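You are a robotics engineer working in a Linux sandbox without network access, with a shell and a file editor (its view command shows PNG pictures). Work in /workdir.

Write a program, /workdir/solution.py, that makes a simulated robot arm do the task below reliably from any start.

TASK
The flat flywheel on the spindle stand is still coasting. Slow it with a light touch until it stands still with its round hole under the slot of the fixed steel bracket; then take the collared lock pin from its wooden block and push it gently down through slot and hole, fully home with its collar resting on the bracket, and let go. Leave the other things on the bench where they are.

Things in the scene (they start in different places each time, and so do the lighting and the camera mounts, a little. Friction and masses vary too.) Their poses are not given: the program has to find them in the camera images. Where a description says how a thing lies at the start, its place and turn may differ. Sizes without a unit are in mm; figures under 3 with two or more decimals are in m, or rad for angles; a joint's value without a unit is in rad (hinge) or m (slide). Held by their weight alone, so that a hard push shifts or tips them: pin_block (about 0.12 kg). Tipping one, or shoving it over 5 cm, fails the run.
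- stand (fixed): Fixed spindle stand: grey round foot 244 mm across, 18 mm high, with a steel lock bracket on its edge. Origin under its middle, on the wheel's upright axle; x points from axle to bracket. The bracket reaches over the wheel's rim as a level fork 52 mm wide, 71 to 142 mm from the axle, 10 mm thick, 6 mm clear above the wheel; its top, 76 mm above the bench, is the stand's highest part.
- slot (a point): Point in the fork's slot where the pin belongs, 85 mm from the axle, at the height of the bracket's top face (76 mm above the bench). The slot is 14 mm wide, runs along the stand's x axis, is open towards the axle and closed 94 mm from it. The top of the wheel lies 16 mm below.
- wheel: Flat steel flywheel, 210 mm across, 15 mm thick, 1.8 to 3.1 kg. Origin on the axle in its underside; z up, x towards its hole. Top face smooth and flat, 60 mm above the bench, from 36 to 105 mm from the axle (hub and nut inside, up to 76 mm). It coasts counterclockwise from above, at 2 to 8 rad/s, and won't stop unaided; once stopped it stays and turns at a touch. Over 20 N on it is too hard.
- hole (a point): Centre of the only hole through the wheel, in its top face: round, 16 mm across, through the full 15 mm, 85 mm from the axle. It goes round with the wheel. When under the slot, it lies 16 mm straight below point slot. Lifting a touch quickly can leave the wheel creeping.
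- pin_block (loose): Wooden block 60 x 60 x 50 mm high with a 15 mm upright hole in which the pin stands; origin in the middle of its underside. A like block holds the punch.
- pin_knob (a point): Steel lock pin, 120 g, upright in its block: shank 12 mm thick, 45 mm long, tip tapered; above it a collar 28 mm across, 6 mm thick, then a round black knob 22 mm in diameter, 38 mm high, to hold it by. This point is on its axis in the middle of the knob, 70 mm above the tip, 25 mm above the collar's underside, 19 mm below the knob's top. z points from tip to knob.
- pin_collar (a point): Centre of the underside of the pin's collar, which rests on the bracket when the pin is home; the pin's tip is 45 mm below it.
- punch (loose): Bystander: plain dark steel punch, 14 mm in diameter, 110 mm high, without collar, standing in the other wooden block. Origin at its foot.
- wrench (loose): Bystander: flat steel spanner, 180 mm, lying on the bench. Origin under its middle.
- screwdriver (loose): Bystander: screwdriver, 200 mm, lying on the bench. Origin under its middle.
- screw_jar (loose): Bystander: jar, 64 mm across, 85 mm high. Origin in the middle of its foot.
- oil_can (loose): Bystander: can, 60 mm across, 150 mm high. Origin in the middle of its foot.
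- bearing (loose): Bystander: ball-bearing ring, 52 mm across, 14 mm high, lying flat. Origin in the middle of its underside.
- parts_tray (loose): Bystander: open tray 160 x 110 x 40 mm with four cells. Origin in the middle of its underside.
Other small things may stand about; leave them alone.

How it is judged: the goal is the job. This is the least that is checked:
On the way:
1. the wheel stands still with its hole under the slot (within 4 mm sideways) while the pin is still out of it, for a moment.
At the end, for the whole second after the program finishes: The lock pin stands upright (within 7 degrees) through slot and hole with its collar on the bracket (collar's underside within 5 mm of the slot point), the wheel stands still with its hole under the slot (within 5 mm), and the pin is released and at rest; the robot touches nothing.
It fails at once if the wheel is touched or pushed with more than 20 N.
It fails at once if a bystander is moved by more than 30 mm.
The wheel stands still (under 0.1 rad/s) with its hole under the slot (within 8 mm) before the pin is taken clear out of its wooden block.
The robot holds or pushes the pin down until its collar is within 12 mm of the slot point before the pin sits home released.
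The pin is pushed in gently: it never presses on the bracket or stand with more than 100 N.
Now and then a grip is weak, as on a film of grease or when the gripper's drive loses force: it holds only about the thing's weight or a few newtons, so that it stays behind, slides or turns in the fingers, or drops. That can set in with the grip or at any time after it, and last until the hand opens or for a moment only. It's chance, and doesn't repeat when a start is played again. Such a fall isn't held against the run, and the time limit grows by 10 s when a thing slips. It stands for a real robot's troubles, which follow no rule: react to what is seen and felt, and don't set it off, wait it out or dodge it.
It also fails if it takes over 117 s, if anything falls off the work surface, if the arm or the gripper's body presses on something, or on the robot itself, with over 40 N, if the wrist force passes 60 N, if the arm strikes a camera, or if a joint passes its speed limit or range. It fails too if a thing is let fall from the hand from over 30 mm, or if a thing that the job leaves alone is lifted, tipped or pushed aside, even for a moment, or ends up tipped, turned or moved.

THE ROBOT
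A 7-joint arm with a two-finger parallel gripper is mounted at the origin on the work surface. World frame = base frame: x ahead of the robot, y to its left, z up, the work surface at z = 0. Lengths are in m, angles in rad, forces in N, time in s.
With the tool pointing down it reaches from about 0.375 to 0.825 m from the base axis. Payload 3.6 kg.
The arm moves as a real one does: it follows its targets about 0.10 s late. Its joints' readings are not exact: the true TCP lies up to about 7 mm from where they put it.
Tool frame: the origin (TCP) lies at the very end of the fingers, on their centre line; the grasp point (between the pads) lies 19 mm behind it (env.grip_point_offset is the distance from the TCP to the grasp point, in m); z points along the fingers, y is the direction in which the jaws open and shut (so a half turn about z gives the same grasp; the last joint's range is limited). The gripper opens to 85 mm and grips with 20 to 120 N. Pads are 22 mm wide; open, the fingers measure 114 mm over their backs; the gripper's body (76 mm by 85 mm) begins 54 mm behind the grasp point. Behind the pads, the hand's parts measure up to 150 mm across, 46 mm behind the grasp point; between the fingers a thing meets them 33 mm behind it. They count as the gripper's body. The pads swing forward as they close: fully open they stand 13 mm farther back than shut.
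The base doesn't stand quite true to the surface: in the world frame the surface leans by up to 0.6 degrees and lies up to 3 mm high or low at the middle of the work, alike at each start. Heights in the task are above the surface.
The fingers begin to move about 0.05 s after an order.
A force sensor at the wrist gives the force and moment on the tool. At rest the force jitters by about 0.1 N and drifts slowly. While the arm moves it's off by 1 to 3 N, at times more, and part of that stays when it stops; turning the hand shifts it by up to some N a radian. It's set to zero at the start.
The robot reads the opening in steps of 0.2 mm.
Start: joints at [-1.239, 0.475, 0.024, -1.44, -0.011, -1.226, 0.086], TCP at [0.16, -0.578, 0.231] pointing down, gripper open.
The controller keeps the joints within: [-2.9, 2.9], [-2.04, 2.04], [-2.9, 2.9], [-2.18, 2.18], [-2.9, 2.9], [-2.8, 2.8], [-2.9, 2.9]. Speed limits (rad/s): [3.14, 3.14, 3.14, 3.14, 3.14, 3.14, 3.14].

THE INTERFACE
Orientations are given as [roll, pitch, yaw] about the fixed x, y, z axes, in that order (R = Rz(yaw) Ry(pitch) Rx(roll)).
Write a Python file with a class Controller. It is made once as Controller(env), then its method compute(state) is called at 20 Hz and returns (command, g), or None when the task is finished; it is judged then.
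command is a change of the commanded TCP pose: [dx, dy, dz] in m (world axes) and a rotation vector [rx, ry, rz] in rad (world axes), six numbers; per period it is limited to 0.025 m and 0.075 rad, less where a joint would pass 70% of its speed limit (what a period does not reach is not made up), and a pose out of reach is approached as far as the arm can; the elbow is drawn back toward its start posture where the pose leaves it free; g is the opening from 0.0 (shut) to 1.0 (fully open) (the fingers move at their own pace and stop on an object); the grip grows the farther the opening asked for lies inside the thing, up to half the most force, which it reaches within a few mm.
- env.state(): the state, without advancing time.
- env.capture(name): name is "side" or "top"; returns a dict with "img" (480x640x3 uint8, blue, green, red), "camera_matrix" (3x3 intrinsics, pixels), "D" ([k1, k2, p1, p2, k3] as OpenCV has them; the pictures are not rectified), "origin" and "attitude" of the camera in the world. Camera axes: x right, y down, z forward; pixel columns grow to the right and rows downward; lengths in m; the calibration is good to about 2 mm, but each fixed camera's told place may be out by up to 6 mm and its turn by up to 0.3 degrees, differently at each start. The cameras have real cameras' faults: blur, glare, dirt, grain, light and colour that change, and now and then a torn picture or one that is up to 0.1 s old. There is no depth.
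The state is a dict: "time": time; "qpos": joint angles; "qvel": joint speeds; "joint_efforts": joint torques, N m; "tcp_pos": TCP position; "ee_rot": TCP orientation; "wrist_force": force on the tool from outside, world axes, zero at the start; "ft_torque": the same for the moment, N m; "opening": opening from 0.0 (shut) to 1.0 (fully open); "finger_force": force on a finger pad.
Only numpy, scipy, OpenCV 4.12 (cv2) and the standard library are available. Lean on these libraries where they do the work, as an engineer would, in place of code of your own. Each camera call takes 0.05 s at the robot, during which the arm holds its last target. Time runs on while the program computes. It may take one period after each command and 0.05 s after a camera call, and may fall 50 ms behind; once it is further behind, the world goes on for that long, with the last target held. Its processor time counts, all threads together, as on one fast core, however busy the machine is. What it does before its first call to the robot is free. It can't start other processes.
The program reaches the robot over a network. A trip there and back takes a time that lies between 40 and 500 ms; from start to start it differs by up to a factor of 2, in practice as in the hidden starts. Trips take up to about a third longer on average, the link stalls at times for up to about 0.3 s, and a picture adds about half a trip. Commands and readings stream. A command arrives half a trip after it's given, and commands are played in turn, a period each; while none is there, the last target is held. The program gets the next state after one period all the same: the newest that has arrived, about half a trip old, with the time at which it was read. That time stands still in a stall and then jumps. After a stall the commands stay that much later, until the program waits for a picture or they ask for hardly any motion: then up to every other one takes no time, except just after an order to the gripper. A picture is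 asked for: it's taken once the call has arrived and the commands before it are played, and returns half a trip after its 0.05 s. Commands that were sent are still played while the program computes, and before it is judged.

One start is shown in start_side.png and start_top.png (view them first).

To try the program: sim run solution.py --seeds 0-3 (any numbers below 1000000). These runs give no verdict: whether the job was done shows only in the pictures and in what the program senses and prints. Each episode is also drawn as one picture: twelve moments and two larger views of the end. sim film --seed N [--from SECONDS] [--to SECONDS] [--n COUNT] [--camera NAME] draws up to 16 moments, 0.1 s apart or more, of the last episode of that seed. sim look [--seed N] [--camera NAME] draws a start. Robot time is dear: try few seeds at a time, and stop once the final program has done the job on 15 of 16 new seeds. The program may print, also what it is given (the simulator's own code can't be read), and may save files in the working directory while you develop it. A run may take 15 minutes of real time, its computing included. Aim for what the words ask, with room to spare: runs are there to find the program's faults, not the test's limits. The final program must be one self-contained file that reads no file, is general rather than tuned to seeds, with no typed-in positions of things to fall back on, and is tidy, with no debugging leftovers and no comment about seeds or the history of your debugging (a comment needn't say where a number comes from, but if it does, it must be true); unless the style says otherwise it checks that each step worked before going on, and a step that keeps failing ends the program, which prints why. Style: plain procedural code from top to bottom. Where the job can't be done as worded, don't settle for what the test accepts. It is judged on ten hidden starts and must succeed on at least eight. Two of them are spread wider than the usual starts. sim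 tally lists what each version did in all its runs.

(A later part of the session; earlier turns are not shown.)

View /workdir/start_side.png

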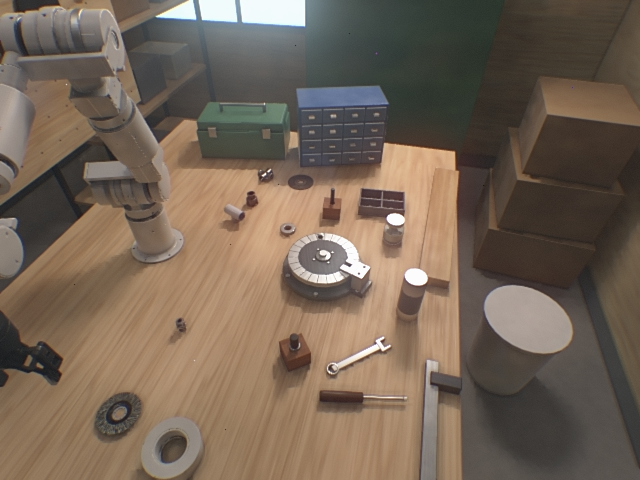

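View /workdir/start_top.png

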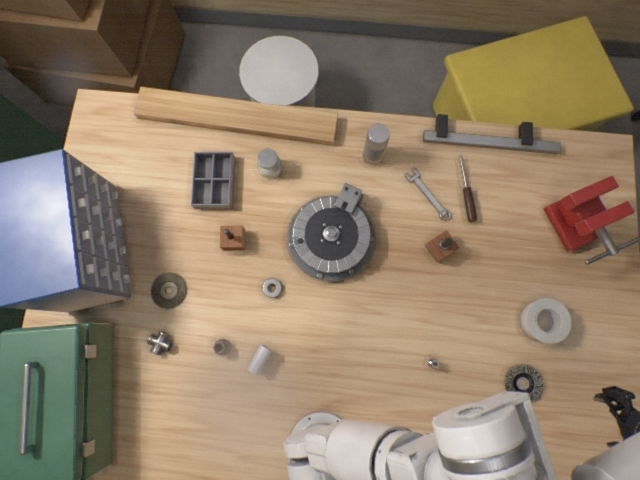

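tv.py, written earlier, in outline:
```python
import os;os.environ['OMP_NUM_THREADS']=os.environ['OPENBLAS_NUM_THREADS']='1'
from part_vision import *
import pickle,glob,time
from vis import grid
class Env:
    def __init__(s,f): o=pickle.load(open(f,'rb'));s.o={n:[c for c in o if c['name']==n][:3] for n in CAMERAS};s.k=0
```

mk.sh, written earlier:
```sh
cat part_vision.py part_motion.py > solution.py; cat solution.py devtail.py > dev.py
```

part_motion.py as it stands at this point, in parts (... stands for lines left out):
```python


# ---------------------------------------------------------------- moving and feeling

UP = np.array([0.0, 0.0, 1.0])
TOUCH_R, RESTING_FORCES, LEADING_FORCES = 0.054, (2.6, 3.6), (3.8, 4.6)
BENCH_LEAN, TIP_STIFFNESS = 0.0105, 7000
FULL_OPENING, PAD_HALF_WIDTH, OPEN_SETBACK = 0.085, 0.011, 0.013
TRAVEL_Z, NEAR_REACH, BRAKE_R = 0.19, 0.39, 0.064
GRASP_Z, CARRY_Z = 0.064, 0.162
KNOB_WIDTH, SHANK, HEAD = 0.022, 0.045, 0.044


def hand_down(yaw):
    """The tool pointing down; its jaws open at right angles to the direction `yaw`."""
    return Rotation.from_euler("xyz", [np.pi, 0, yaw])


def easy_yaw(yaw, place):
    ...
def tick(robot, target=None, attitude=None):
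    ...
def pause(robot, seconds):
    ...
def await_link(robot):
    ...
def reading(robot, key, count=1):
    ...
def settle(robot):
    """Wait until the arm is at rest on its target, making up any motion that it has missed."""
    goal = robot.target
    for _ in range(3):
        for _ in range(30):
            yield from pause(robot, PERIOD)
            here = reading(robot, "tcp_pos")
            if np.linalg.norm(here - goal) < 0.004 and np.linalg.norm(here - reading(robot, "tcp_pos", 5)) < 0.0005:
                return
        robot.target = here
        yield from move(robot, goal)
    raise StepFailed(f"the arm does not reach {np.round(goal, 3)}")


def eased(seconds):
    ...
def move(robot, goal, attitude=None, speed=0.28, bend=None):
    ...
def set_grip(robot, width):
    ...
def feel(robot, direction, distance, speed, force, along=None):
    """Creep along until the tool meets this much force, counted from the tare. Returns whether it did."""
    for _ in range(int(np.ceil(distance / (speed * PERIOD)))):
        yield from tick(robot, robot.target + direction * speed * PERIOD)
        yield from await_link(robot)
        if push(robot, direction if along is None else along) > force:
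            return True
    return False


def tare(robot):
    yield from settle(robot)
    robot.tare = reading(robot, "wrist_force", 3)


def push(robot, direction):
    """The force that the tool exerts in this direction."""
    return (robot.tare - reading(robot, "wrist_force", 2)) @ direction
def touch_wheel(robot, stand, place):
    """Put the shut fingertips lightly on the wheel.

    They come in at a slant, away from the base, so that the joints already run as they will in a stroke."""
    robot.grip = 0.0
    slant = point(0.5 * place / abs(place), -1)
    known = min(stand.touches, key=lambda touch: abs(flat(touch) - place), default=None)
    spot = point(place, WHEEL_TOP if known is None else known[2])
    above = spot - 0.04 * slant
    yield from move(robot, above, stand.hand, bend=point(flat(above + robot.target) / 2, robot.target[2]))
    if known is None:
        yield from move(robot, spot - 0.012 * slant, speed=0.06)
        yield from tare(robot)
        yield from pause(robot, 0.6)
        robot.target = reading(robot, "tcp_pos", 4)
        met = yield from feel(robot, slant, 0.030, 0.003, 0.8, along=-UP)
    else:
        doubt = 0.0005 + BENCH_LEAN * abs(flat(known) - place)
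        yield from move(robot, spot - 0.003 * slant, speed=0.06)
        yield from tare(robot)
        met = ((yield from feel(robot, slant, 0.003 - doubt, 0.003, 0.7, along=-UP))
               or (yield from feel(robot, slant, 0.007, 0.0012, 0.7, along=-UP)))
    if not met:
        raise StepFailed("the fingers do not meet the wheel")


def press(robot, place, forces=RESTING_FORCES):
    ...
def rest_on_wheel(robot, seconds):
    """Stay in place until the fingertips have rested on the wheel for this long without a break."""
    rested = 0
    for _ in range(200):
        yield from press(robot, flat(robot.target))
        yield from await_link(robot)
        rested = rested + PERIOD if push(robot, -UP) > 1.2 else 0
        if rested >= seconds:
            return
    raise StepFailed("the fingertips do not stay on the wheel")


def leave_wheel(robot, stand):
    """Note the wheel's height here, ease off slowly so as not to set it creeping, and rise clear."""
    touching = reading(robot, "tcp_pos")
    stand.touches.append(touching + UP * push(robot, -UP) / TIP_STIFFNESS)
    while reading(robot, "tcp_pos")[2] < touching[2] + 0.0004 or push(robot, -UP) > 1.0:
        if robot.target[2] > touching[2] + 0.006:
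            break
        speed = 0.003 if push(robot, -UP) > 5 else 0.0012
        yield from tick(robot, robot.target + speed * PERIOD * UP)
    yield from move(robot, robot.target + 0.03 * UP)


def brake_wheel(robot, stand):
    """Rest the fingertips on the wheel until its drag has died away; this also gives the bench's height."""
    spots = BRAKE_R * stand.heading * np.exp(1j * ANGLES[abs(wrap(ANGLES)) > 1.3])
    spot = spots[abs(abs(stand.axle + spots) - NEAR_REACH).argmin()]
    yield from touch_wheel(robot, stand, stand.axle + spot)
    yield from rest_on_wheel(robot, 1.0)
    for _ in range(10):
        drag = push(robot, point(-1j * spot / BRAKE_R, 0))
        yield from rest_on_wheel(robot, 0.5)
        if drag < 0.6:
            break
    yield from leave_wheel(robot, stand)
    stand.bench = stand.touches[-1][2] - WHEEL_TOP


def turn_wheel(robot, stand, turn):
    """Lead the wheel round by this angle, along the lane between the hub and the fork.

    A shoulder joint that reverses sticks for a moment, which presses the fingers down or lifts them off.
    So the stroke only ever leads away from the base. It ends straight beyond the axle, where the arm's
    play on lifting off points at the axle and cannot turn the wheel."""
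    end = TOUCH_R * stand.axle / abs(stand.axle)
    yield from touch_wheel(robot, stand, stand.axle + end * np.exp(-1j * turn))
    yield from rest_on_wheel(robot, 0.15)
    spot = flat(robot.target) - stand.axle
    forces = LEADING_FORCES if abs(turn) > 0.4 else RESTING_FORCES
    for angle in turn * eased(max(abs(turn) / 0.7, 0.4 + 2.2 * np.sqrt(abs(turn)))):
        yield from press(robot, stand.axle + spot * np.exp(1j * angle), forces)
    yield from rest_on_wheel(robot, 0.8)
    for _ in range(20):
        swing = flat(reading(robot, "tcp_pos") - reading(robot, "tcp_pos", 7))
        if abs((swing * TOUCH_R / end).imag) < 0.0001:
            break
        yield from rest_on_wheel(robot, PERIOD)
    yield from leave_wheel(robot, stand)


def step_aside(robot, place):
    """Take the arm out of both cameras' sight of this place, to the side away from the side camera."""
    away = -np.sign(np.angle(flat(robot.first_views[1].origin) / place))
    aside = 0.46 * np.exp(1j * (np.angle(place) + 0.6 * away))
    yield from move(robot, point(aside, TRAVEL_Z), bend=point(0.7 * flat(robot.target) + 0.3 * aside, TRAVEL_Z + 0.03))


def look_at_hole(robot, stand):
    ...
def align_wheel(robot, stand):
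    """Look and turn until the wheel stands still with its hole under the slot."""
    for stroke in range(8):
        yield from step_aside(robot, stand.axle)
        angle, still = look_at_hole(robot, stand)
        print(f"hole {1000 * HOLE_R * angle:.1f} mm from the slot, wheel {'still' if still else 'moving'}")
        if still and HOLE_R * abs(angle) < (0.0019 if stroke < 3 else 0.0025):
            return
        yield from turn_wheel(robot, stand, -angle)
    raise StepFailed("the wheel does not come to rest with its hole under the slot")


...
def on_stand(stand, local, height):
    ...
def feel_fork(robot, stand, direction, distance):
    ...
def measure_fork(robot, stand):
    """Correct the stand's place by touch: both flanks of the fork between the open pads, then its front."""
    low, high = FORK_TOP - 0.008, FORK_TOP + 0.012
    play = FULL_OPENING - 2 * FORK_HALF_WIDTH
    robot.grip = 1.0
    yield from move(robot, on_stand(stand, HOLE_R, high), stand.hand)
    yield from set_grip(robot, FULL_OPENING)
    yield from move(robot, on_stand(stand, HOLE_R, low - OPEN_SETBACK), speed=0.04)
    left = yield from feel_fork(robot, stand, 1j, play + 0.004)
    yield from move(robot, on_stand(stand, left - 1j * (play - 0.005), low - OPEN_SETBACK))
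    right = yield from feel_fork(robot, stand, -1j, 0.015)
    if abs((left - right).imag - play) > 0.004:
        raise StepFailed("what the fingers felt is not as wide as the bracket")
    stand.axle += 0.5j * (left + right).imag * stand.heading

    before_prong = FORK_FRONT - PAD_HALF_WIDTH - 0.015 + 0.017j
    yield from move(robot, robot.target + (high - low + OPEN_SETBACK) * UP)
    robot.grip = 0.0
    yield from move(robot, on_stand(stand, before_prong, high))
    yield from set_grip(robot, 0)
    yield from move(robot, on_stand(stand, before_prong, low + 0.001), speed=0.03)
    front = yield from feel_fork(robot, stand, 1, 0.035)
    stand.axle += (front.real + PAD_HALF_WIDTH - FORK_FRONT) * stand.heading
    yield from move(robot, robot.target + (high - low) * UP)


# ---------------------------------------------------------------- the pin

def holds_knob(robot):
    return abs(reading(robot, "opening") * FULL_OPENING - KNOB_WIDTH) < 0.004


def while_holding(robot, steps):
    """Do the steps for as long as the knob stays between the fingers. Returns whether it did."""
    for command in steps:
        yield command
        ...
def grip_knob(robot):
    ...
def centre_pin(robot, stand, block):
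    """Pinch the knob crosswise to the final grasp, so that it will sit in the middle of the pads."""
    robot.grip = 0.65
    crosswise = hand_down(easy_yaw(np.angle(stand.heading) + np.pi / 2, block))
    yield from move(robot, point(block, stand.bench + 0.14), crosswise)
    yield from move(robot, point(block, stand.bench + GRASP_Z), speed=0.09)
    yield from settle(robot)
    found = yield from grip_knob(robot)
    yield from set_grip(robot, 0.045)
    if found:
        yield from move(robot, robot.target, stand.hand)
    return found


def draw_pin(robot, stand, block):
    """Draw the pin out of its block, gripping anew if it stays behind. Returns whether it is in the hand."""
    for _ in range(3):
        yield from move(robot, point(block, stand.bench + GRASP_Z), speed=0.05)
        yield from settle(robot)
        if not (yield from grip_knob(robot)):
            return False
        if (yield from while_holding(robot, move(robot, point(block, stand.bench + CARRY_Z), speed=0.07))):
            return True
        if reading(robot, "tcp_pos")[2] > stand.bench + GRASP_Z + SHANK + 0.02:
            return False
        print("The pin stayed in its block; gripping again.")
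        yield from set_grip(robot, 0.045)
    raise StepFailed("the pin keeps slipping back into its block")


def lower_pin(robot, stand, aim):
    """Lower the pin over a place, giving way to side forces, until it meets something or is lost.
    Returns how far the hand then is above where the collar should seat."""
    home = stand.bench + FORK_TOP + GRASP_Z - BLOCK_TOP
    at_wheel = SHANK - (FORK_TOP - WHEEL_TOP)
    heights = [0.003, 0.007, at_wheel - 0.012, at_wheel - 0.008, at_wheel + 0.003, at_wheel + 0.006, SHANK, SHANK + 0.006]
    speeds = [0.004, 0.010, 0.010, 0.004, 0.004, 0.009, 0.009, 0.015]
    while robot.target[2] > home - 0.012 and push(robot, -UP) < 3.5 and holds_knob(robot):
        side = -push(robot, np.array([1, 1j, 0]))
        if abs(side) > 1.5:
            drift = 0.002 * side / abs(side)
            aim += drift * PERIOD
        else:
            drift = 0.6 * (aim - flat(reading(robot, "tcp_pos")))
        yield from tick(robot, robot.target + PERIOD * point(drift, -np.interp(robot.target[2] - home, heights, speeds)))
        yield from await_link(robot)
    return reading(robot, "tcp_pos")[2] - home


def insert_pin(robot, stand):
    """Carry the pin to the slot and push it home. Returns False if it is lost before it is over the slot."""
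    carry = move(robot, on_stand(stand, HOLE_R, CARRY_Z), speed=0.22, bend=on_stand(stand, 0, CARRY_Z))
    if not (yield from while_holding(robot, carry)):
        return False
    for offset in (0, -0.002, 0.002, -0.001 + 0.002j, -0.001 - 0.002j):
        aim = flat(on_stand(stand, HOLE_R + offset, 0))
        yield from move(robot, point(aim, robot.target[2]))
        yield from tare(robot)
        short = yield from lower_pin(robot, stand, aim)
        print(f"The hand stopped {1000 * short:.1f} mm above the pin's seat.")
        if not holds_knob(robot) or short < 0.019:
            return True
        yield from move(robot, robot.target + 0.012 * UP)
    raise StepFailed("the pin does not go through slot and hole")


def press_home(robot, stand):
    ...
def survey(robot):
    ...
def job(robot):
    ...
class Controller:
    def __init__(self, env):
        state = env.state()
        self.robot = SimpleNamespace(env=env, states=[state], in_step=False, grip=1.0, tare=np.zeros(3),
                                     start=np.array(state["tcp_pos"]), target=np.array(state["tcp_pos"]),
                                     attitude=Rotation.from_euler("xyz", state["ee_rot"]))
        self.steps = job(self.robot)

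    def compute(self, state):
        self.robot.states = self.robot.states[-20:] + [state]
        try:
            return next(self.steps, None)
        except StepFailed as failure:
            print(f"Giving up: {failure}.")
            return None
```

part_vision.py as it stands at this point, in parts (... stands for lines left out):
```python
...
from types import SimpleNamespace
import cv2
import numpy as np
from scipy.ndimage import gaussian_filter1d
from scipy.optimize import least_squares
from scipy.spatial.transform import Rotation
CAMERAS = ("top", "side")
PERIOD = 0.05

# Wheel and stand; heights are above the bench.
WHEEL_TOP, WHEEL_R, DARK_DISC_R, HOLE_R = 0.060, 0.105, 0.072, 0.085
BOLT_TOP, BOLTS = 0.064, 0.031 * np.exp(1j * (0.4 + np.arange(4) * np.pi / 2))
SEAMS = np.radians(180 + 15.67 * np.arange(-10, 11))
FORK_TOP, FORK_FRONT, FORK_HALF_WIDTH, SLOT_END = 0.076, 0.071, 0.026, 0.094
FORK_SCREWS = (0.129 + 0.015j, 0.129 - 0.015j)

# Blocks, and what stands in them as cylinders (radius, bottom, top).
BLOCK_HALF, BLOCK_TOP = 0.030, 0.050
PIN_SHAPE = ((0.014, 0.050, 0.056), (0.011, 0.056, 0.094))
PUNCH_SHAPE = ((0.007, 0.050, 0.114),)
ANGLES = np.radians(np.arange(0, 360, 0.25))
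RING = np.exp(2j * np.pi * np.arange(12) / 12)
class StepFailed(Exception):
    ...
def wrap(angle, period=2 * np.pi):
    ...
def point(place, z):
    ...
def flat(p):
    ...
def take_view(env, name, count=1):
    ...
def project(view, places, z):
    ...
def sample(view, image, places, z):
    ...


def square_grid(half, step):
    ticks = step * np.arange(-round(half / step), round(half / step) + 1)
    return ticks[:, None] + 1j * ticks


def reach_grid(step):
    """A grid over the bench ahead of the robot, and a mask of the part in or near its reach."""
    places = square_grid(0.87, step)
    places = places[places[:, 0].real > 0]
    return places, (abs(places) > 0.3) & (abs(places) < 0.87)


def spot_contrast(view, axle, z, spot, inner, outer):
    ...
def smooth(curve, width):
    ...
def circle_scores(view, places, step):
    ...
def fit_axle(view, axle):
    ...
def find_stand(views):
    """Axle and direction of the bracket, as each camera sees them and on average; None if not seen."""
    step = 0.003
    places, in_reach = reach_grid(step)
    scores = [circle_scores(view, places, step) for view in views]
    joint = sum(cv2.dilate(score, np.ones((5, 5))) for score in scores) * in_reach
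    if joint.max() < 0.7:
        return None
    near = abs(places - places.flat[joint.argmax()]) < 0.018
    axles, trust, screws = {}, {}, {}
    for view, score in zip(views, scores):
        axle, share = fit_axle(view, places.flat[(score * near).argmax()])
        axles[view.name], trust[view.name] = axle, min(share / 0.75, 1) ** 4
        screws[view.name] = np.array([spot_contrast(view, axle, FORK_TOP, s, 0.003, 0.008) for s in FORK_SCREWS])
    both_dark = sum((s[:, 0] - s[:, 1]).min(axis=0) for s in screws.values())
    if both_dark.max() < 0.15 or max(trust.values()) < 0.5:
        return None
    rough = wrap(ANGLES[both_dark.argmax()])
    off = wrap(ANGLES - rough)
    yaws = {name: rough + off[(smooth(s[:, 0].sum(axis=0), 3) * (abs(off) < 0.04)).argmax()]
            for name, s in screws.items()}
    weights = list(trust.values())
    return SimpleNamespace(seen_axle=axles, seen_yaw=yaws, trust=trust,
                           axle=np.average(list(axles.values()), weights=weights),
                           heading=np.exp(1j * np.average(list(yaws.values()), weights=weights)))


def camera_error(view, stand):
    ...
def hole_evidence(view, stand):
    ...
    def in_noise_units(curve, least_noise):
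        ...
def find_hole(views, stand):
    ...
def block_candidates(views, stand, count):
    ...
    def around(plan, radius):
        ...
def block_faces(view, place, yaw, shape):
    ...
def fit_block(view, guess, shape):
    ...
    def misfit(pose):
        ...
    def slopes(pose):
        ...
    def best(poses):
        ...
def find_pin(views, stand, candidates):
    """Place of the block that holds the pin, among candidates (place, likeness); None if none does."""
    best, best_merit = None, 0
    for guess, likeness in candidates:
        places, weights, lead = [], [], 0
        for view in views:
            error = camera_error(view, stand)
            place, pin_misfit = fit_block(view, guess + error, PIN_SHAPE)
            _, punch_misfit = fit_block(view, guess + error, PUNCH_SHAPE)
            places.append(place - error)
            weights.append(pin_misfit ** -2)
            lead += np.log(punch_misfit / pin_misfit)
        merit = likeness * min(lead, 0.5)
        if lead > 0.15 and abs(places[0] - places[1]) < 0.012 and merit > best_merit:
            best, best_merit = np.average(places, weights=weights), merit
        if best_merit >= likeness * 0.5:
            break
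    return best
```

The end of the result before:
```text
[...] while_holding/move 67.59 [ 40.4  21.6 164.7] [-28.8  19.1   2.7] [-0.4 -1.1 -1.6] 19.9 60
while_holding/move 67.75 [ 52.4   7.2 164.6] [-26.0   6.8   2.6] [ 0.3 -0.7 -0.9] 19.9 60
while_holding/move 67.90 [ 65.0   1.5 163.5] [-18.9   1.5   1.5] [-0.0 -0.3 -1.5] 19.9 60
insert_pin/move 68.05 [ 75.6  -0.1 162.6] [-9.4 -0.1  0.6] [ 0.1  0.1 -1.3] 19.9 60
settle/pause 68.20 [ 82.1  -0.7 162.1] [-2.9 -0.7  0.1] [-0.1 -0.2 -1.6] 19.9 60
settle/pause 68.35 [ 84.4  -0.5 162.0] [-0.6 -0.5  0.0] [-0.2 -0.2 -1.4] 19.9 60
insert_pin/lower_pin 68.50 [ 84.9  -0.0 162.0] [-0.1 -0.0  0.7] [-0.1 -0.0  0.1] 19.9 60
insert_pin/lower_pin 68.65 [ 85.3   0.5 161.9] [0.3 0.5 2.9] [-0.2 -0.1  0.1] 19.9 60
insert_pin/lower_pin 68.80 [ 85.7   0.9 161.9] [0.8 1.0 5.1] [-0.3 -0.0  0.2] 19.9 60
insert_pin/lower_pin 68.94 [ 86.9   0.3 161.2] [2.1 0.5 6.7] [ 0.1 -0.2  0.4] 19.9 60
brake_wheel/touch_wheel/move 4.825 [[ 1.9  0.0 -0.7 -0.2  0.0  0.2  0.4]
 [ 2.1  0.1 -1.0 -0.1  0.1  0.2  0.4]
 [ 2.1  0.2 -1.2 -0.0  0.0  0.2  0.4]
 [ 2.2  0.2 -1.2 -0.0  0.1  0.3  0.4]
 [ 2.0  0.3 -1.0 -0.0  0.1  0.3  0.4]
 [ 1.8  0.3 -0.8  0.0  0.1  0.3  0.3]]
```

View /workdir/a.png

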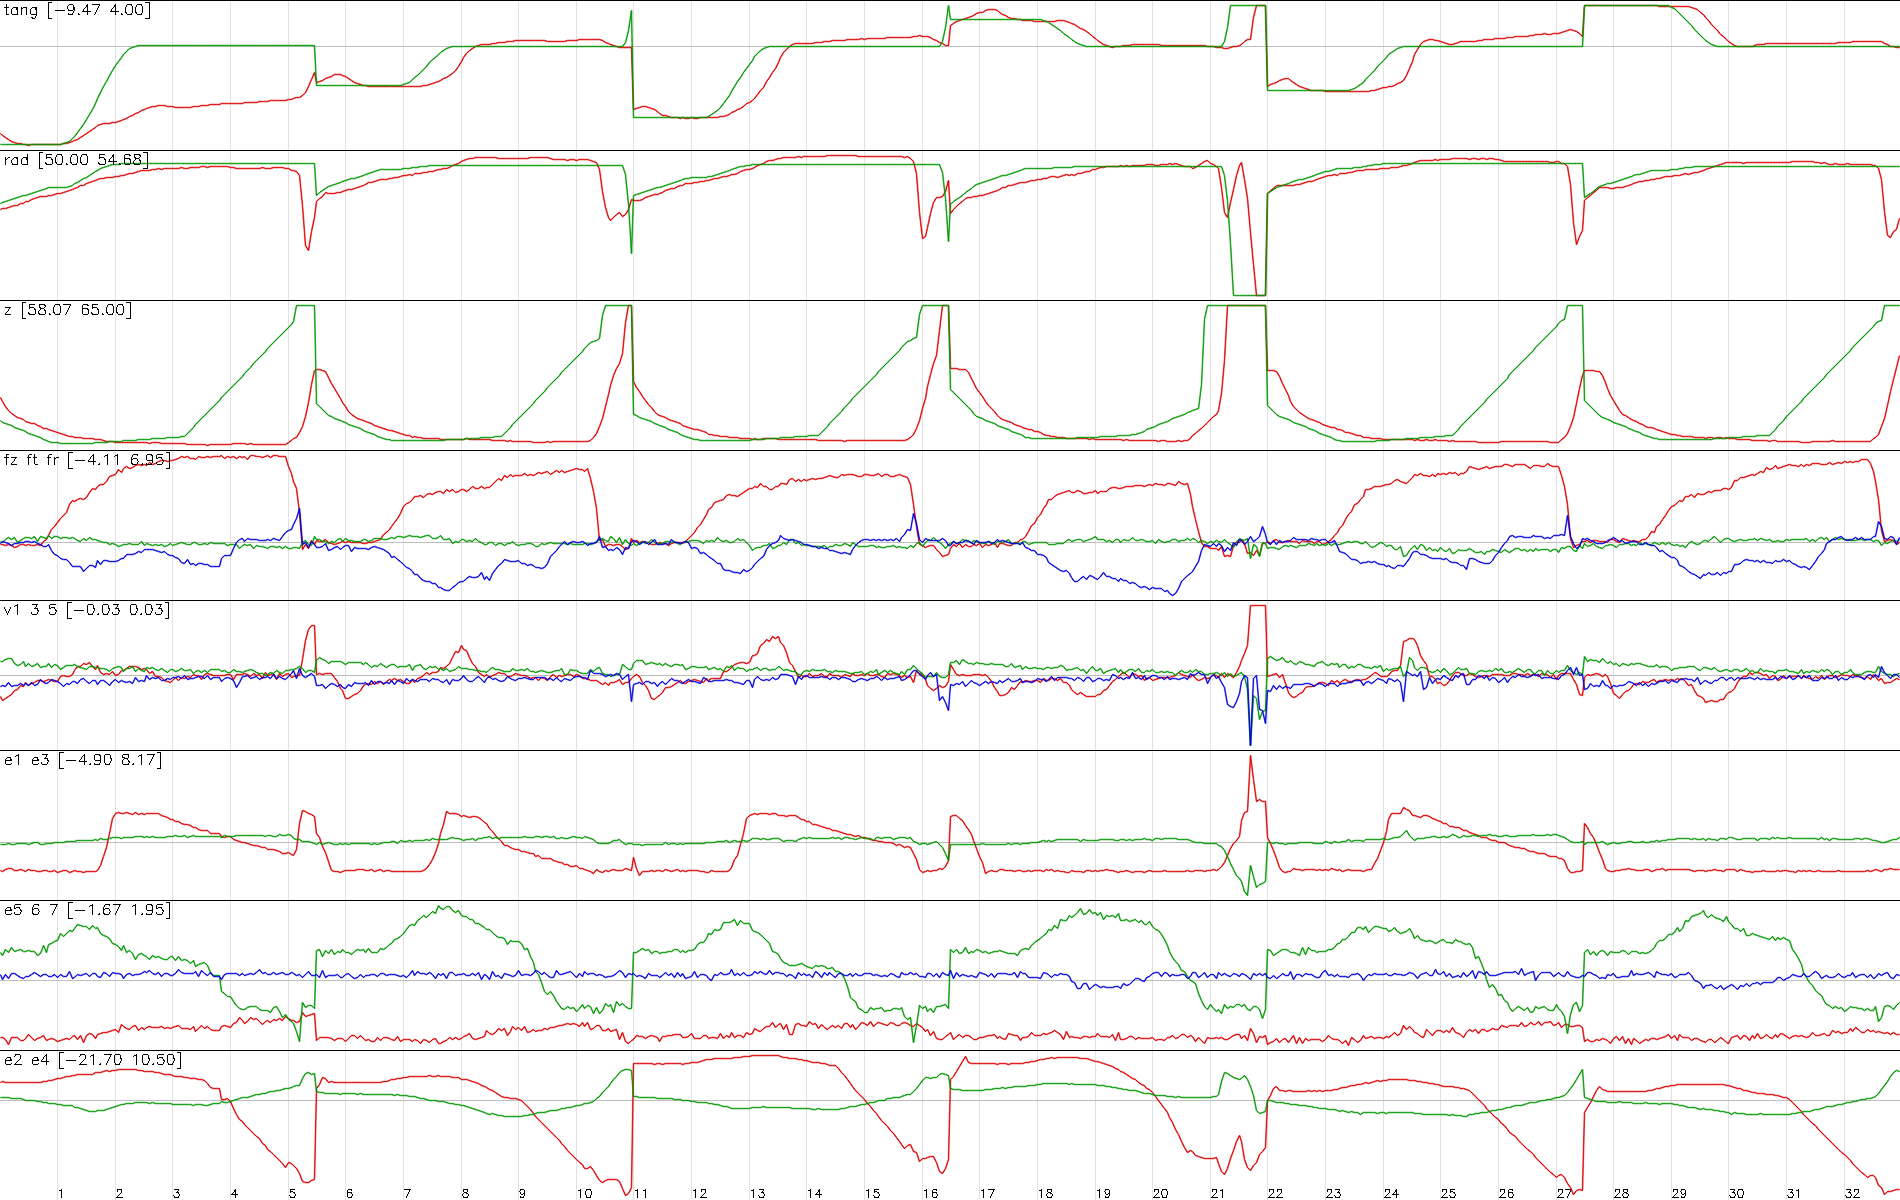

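```bash
cd /workdir; python3 - <<'E'
s=open('part_motion.py').read()
def rep(a,b,new):
    global s
    i=s.index(a);j=s.index(b,i);s=s[:i]+new+s[j:]
def sub(a,b):
    global s
    assert s.count(a)==1,a; s=s.replace(a,b)
rep("UP = np.array","def hand_down","")
sub("def tick(",'''def round_base(start, goal):
    """A point for a long move to bend towards, so that it arches and keeps its distance from the base."""
    half = np.angle(flat(goal) / flat(start)) / 2
    radius = (abs(flat(start)) + abs(flat(goal))) / 2 / max(np.cos(half), 0.7)
    return point(radius * np.exp(1j * (np.angle(flat(start)) + half)), max(start[2], goal[2]) + 0.02)


def tick(''')
sub("bend=point(flat(above + robot.target) / 2, robot.target[2]))","bend=round_base(robot.target, above))")
sub('''"""Creep along until the tool meets this much force, counted from the tare. Returns whether it did."""''','''"""Creep until the tool pushes with this much force, in its own direction or `along` another.
    Returns whether it did."""''')
sub("def tare(robot):\n",'def tare(robot):\n    """Come to rest and count forces from here."""\n')
sub("        yield from pause(robot, 0.6)\n","        yield from pause(robot, 0.6)\n        # The readings differ a little from the commanded pose; from here on, count as they do.\n")
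sub("0.003 - doubt, 0.003, 0.7, along=-UP)","0.003 - doubt, 0.003, 0.6, along=-UP)")
sub("0.007, 0.0012, 0.7, along","0.007, 0.0008, 0.6, along")
sub("doubt = 0.0005 +","doubt = 0.0006 +")
sub("> 1.2 else 0","> 0.9 else 0")
sub('''    stand.touches.append(touching + UP * push(robot, -UP) / TIP_STIFFNESS)
''','''    stand.touches.append(touching + UP * push(robot, -UP) / TIP_STIFFNESS)
    stand.bench = stand.touches[-1][2] - WHEEL_TOP
''')
sub('''    yield from leave_wheel(robot, stand)
    stand.bench = stand.touches[-1][2] - WHEEL_TOP
''','''    yield from leave_wheel(robot, stand)
''')
sub("    end = TOUCH_R * stand.axle","    turn -= np.arcsin(PAD_BEARING / TOUCH_R * np.sin(turn))\n    end = TOUCH_R * stand.axle")
rep("def step_aside","    yield from move(robot, point(aside",'''def step_aside(robot, stand):
    """Take the arm out of both cameras' sight of the wheel, away from the side camera."""
    away = -np.sign(np.angle(stand.side_camera / stand.axle))
    aside = ASIDE_REACH * np.exp(1j * (np.angle(stand.axle) + 0.6 * away))
''')
sub('''    yield from move(robot, point(aside, TRAVEL_Z), bend=point(0.7 * flat(robot.target) + 0.3 * aside, TRAVEL_Z + 0.03))''','''    arch = point(0.7 * flat(robot.target) + 0.3 * aside, TRAVEL_Z + 0.03)
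    yield from move(robot, point(aside, TRAVEL_Z), bend=arch)''')
sub("step_aside(robot, stand.axle)","step_aside(robot, stand)")
sub('''print(f"hole {1000 * HOLE_R * angle:.1f} mm from the slot, wheel {'still' if still else 'moving'}")''','''print(f"The hole is {1000 * HOLE_R * angle:.1f} mm from the slot and {'still' if still else 'moving'}.")''')
sub('''    yield from move(robot, point(block, stand.bench + 0.14), crosswise)
''','''    above = point(block, stand.bench + 0.14)
    yield from move(robot, above, crosswise, bend=round_base(robot.target, above))
''')
sub("def holds_knob(robot):\n",'def holds_knob(robot):\n    """Whether the fingers, ordered narrower than the knob, are kept apart by it."""\n')
rep("    heights = [0.003","    while robot.target[2] > home",'''    # Slowest where the tip could land on the wheel and where the collar seats.
    heights, speeds = zip((0.003, 0.004), (0.007, 0.010), (at_wheel - 0.012, 0.010), (at_wheel - 0.008, 0.004),
                          (at_wheel + 0.003, 0.004), (at_wheel + 0.006, 0.009), (SHANK, 0.009), (SHANK + 0.006, 0.015))
''')
sub('''        yield from tick(robot, robot.target + PERIOD * point(drift, -np.interp(robot.target[2] - home, heights, speeds)))''','''        sink = np.interp(robot.target[2] - home, heights, speeds)
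        yield from tick(robot, robot.target + PERIOD * point(drift, -sink))''')
rep("    for offset in (0, -0.002","class Controller",'''    last = np.inf
    for offset in (0, -0.002, 0.002, -0.004, 0.004, -0.001 + 0.002j, -0.001 - 0.002j):
        aim = flat(on_stand(stand, HOLE_R + offset, 0))
        yield from move(robot, point(aim, robot.target[2]))
        yield from tare(robot)
        short = yield from lower_pin(robot, stand, aim)
        # A pin that has slid down in the fingers seats early, at the same height each time.
        seated = short < 0.019 or (short < 0.034 and abs(short - last) < 0.001)
        if seated or not holds_knob(robot):
            return True
        print(f"The pin stops {1000 * short:.0f} mm short; trying a little to one side.")
        last = short
        yield from move(robot, robot.target + 0.012 * UP)
    raise StepFailed("the pin does not go through slot and hole")


def press_home(robot, stand):
    """Let go and press lightly on the knob's top. Returns whether that is as low as it is when home."""
    top = FORK_TOP + HEAD
    over = max(robot.target[2] - stand.bench, top + 0.008)
    yield from set_grip(robot, 0.045)
    yield from move(robot, on_stand(stand, HOLE_R, over), speed=0.06)
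    yield from set_grip(robot, 0)
    yield from tare(robot)
    met = yield from feel(robot, -UP, over - top + 0.008, 0.006, 3.0)
    proud = reading(robot, "tcp_pos")[2] - stand.bench - top
    yield from move(robot, robot.target + 0.04 * UP)
    yield from settle(robot)
    print(f"The knob's top is {1000 * proud:.1f} mm above its home height." if met else "No knob is felt at the slot.")
    return met and abs(proud) < 0.003


# ---------------------------------------------------------------- the job

def survey(robot):
    """Find the stand and the block that holds the pin."""
    for _ in range(4):
        views = [take_view(robot.env, name, 3) for name in CAMERAS]
        stand = find_stand(views)
        block = stand and find_pin(views, stand, block_candidates(views, stand, 5))
        if block is not None:
            stand.side_camera = flat(views[CAMERAS.index("side")].origin)
            stand.hand = hand_down(easy_yaw(np.angle(stand.heading), stand.axle))
            stand.bench, stand.touches = 0.0, []
            return stand, block
    raise StepFailed("the stand and the pin cannot both be made out")


def find_pin_again(robot, stand, block):
    """Draw back and look whether a pin that was missed or lost stands in its block."""
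    robot.grip = 0.65
    yield from move(robot, point(flat(robot.target), TRAVEL_Z))
    yield from move(robot, robot.start, robot.start_attitude, bend=round_base(robot.target, robot.start))
    for _ in range(2):
        views = [take_view(robot.env, name, 3) for name in CAMERAS]
        nearby = [found for found in block_candidates(views, stand, 5) if abs(found[0] - block) < 0.05]
        place = find_pin(views, stand, nearby)
        if place is not None:
            over_wheel = on_stand(stand, 0, TRAVEL_Z)
            yield from move(robot, over_wheel, stand.hand, bend=round_base(robot.target, over_wheel))
            return place
    raise StepFailed("the pin is not in the hand, the slot or its block, and a lying pin cannot be taken up")


def job(robot):
    stand, block = survey(robot)
    from_axle = block - stand.axle
    yield from brake_wheel(robot, stand)
    yield from measure_fork(robot, stand)
    block = stand.axle + from_axle
    for _ in range(3):
        yield from align_wheel(robot, stand)
        if ((yield from centre_pin(robot, stand, block)) and (yield from draw_pin(robot, stand, block))
                and (yield from insert_pin(robot, stand)) and (yield from press_home(robot, stand))):
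            print("The pin is home.")
            return
        print("The pin was missed or lost; looking for it.")
        block = yield from find_pin_again(robot, stand, block)
    raise StepFailed("the pin keeps getting lost on its way to the slot")


''')
rep("        self.robot = SimpleNamespace","        self.steps",'''        start, attitude = np.array(state["tcp_pos"]), Rotation.from_euler("xyz", state["ee_rot"])
        self.robot = SimpleNamespace(env=env, states=[state], grip=1.0, tare=np.zeros(3),
                                     start=start, start_attitude=attitude, target=start, attitude=attitude)
''')
rep("    left = yield from feel_fork","    stand.axle += 0.5j",'''    for _ in range(3):
        left = yield from feel_fork(robot, stand, 1j, play + 0.006)
        yield from move(robot, on_stand(stand, left - 1j * (play - 0.005), low - OPEN_SETBACK))
        right = yield from feel_fork(robot, stand, -1j, 0.015)
        if abs((left - right).imag - play) < 0.004:
            break
    else:
        raise StepFailed("what the fingers feel is not as wide as the bracket")
''')
open('part_motion.py','w').write(s)

s=open('part_vision.py').read()
sub("FORK_TOP, FORK_FRONT, FORK_HALF_WIDTH, SLOT_END = 0.076, 0.071, 0.026, 0.094","FORK_TOP, FORK_FRONT, FORK_HALF_WIDTH = 0.076, 0.071, 0.026")
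sub("\nANGLES = ",'''KNOB_WIDTH = 0.022
SHANK, HEAD = 0.045, 0.044  # lengths of the pin below and above its collar's underside

# The hand and where it goes.
FULL_OPENING, PAD_HALF_WIDTH, OPEN_SETBACK = 0.085, 0.011, 0.013
GRASP_Z, CARRY_Z, TRAVEL_Z = 0.064, 0.162, 0.19
NEAR_REACH, ASIDE_REACH = 0.39, 0.46

# Touching the wheel. Above about 5 N the arm yields, and then springs sideways when it lifts off.
BRAKE_R, TOUCH_R = 0.064, 0.054
RESTING_FORCES, LEADING_FORCES = (1.6, 2.8), (3.4, 4.2)
TIP_STIFFNESS = 5000  # N/m
PAD_BEARING = 0.0065  # the shut pads bear on the wheel about this much nearer the base than the TCP
BENCH_LEAN = np.radians(0.6)

UP = np.array([0.0, 0.0, 1.0])
ANGLES = ''')
sub("def reach_grid(step):","def reach_grid(step, nearest):")
sub("(abs(places) > 0.3) &","(abs(places) > nearest) &")
sub("reach_grid(step)\n    scores","reach_grid(step, 0.3)\n    scores")
sub("reach_grid(step)\n\n","reach_grid(step, 0.37)\n\n")
rep("        places, weights, lead = [], [], 0","        if best_merit >=",'''        places, misfits, lead = [], [], 0
        for view in views:
            error = camera_error(view, stand)
            place, pin_misfit = fit_block(view, guess + error, PIN_SHAPE)
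            _, punch_misfit = fit_block(view, guess + error, PUNCH_SHAPE)
            places.append(place - error)
            misfits.append(pin_misfit)
            lead += np.log(punch_misfit / pin_misfit)
        merit = likeness * min(lead, 0.5)
        if lead > 0.1 and min(misfits) < 0.35 and abs(places[0] - places[1]) < 0.014 and merit > best_merit:
            best, best_merit = np.average(places, weights=np.power(misfits, -2)), merit
''')
open('part_vision.py','w').write(s)
E
sh mk.sh; cat > t3.py <<'E'
from tv import *
T=[]
for i,f in enumerate(sorted(glob.glob('data/p0*'))):
    e=Env(f);V=[take_view(e,n,3) for n in CAMERAS];s=find_stand(V);C=block_candidates(V,s,5);p=find_pin(V,s,C)
    print(i,np.round(p,3),np.array([c[1] for c in C]),[int(find_pin(V,s,[c]) is not None) for c in C])
    for v in V:
        o=project(v,p+camera_error(v,s),.06);T.append(cv2.resize(np.clip(np.exp(cv2.getRectSubPix(v.colour,(75,75),tuple(o)))-15,0,255).astype(np.uint8),None,fx=2,fy=2))
cv2.imwrite('a.png',grid(T,12))
E
python3 t3.py; sim run dev.py --seeds 11-16 | grep -v -e '\] move' -e drawn
```

View /workdir/a.png

```text
0 (0.503-0.239j) [0.409 0.351 0.196 0.193 0.189] [1, 0, 0, 0, 0]
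1 (0.378-0.214j) [0.606 0.385 0.221 0.181 0.14 ] [0, 1, 0, 0, 0]
2 (0.426-0.259j) [0.518 0.44  0.201 0.193 0.139] [0, 1, 0, 0, 0]
3 (0.369-0.25j) [0.461 0.408 0.134 0.129 0.127] [0, 1, 0, 1, 0]
4 (0.399+0.288j) [0.377 0.31  0.258 0.142 0.125] [1, 0, 0, 1, 0]
5 (0.506-0.327j) [0.476 0.464 0.155 0.134 0.131] [0, 1, 0, 1, 0]
6 (0.361-0.314j) [0.527 0.511 0.279 0.122 0.121] [1, 0, 0, 0, 0]
7 (0.394-0.219j) [0.64  0.529 0.204 0.184 0.171] [0, 1, 0, 0, 1]
8 (0.377+0.265j) [0.458 0.406 0.317 0.165 0.15 ] [0, 1, 0, 0, 0]
9 (0.468+0.395j) [0.509 0.413 0.18  0.147 0.138] [0, 1, 0, 0, 1]
10 (0.369+0.346j) [0.468 0.443 0.256 0.241 0.233] [0, 1, 0, 1, 0]
11 (0.659-0.573j) [0.386 0.161 0.148 0.137 0.135] [0, 1, 0, 1, 0]
12 (0.515-0.249j) [0.544 0.452 0.312 0.24  0.186] [0, 1, 0, 0, 0]
13 (0.636-0.213j) [0.577 0.494 0.257 0.164 0.15 ] [0, 1, 0, 0, 0]
14 (0.594+0.328j) [0.5   0.426 0.188 0.135 0.131] [0, 1, 1, 1, 0]
15 (0.39-0.281j) [0.519 0.475 0.205 0.197 0.164] [0, 1, 0, 0, 0]
16 (0.49+0.261j) [0.49  0.473 0.175 0.135 0.122] [1, 0, 0, 0, 1]
17 (0.538-0.287j) [0.564 0.53  0.291 0.194 0.184] [0, 1, 0, 0, 0]
18 (0.347+0.297j) [0.391 0.388 0.174 0.153 0.151] [0, 1, 0, 0, 1]
19 (0.555+0.317j) [0.537 0.493 0.179 0.173 0.141] [0, 1, 0, 0, 1]
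20 (0.49+0.258j) [0.422 0.404 0.165 0.162 0.159] [0, 1, 0, 0, 0]
21 (0.506-0.344j) [0.489 0.426 0.223 0.184 0.144] [0, 1, 0, 0, 0]
22 (0.382+0.188j) [0.459 0.454 0.147 0.096 0.088] [1, 0, 0, 0, 0]
23 (0.456-0.271j) [0.601 0.352 0.2   0.2   0.195] [0, 1, 1, 1, 0]
seed 11: ran (78.37 s, 0.82 s of it while the program computed)
  peaks (forces smoothed over 0.04 s; joint_speed as a share of its limit): {'wrist_N': 14.15, 'joint_speed': 0.46}
  printed:
    key 0.29061
      [17.7] brake_wheel   -3.2
         brake_wheel 17.7s Fmax 6.2 side 2.9 Fmin 1.3 grip 0
      [30.0] measure_fork  -3.7j 
    The hole is 57.9 mm from the slot and still.
         turn_wheel 14.6s Fmax 6.5 side 4.7 Fmin 0.8 grip 0
    The hole is 0.4 mm from the slot and still.
      [48.2] align_wheel   
      [57.0] centre_pin True  
      [59.9] draw_pin True  
         lower_pin 9.8s Fmax 3.9 side 0.8 Fmin 9.0 grip 59
      [72.2] insert_pin True  
    The knob's top is -0.3 mm above its home height.
      [76.8] press_home True  
    The pin is home.
seed 12: ran (76.95 s, 1.11 s of it while the program computed)
  peaks (forces smoothed over 0.04 s; joint_speed as a share of its limit): {'wrist_N': 12.9, 'joint_speed': 0.39}
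  printed:
    key 0.28562
      [17.7] brake_wheel   -2.8
         brake_wheel 17.7s Fmax 6.2 side 3.3 Fmin 1.3 grip 0
      [29.1] measure_fork  (1-7.5j) 
    The hole is 90.5 mm from the slot and still.
         turn_wheel 13.4s Fmax 4.9 side 3.1 Fmin 0.8 grip 0
    The hole is -1.5 mm from the slot and still.
      [45.8] align_wheel   
      [55.3] centre_pin True  
      [58.1] draw_pin True  
         lower_pin 9.5s Fmax 3.7 side 0.7 Fmin 9.0 grip 59
      [70.8] insert_pin True  
    The knob's top is -0.7 mm above its home height.
      [75.5] press_home True  
    The pin is home.
seed 13: ran (73.91 s, 0.78 s of it while the program computed)
  peaks (forces smoothed over 0.04 s; joint_speed as a share of its limit): {'wrist_N': 16.2, 'joint_speed': 0.45}
  printed:
    key 0.30132
      [16.6] brake_wheel   -2.1
         brake_wheel 16.6s Fmax 6.0 side 5.1 Fmin 1.4 grip 0
      [27.8] measure_fork  (-2.9-7.1j) 
    The hole is 34.9 mm from the slot and still.
         turn_wheel 13.3s Fmax 4.0 side 2.7 Fmin 0.7 grip 0
    The hole is -1.5 mm from the slot and still.
      [44.1] align_wheel   
      [52.4] centre_pin True  
      [55.3] draw_pin True  
         lower_pin 10.1s Fmax 3.9 side 0.9 Fmin 9.0 grip 59
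      [68.1] insert_pin True  
    The knob's top is -0.6 mm above its home height.
      [72.4] press_home True  
    The pin is home.
seed 14: ran (101.22 s, 1.28 s of it while the program computed)
  peaks (forces smoothed over 0.04 s; joint_speed as a share of its limit): {'wrist_N': 11.27, 'joint_speed': 0.39}
  printed:
    key 0.30638
      [16.1] brake_wheel   -3.2
         brake_wheel 16.1s Fmax 6.7 side 4.1 Fmin 1.2 grip 0
      [27.3] measure_fork  (-1.8-4.3j) 
    The hole is -196.6 mm from the slot and still.
         turn_wheel 14.4s Fmax 8.8 side 6.5 Fmin -0.0 grip 0
    The hole is -10.8 mm from the slot and still.
         turn_wheel 11.5s Fmax 4.0 side 2.6 Fmin 1.0 grip 0
    The hole is 2.6 mm from the slot and still.
         turn_wheel 10.4s Fmax 3.9 side 2.9 Fmin 0.9 grip 0
    The hole is 0.0 mm from the slot and still.
      [70.5] align_wheel   
      [79.2] centre_pin True  
      [83.0] draw_pin True  
         lower_pin 10.0s Fmax 3.6 side 0.6 Fmin 9.0 grip 59
      [95.5] insert_pin True  
    The knob's top is -0.3 mm above its home height.
      [99.8] press_home True  
    The pin is home.
seed 15: ran (84.73 s, 0.86 s of it while the program computed)
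  peaks (forces smoothed over 0.04 s; joint_speed as a share of its limit): {'wrist_N': 13.43, 'joint_speed': 0.44}
  printed:
    key 0.30692
      [15.5] brake_wheel   -2.0
         brake_wheel 15.5s Fmax 5.8 side 2.3 Fmin 1.0 grip 0
      [26.5] measure_fork  (-3.6-3.2j) 
    The hole is -242.6 mm from the slot and still.
         turn_wheel 13.2s Fmax 6.3 side 3.9 Fmin 0.6 grip 0
    The hole is 4.8 mm from the slot and still.
         turn_wheel 10.4s Fmax 4.4 side 1.8 Fmin 0.8 grip 0
    The hole is 0.0 mm from the slot and still.
      [54.7] align_wheel   
      [62.9] centre_pin True  
      [65.8] draw_pin True  
         lower_pin 10.3s Fmax 3.3 side 0.6 Fmin 9.0 grip 59
      [78.9] insert_pin True  
    The knob's top is -0.5 mm above its home height.
      [83.3] press_home True  
    The pin is home.
seed 16: ran (76.85 s, 1.0 s of it while the program computed)
  peaks (forces smoothed over 0.04 s; joint_speed as a share of its limit): {'wrist_N': 15.38, 'joint_speed': 0.41}
  printed:
    key 0.26576
      [15.8] brake_wheel   -1.5
         brake_wheel 15.8s Fmax 5.6 side 2.8 Fmin 1.6 grip 0
      [27.8] measure_fork  (-1.7+2.5j) 
    The hole is -245.5 mm from the slot and still.
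         turn_wheel 12.3s Fmax 11.7 side 3.3 Fmin 0.7 grip 0
    The hole is -1.9 mm from the slot and still.
      [42.8] align_wheel   
      [51.6] centre_pin True  
    The pin stayed in its block; gripping again.
      [58.3] draw_pin True  
         lower_pin 10.0s Fmax 3.4 side 0.8 Fmin 9.0 grip 59
      [71.0] insert_pin True  
    The knob's top is -1.1 mm above its home height.
      [75.4] press_home True  
    The pin is home.
6 run
```

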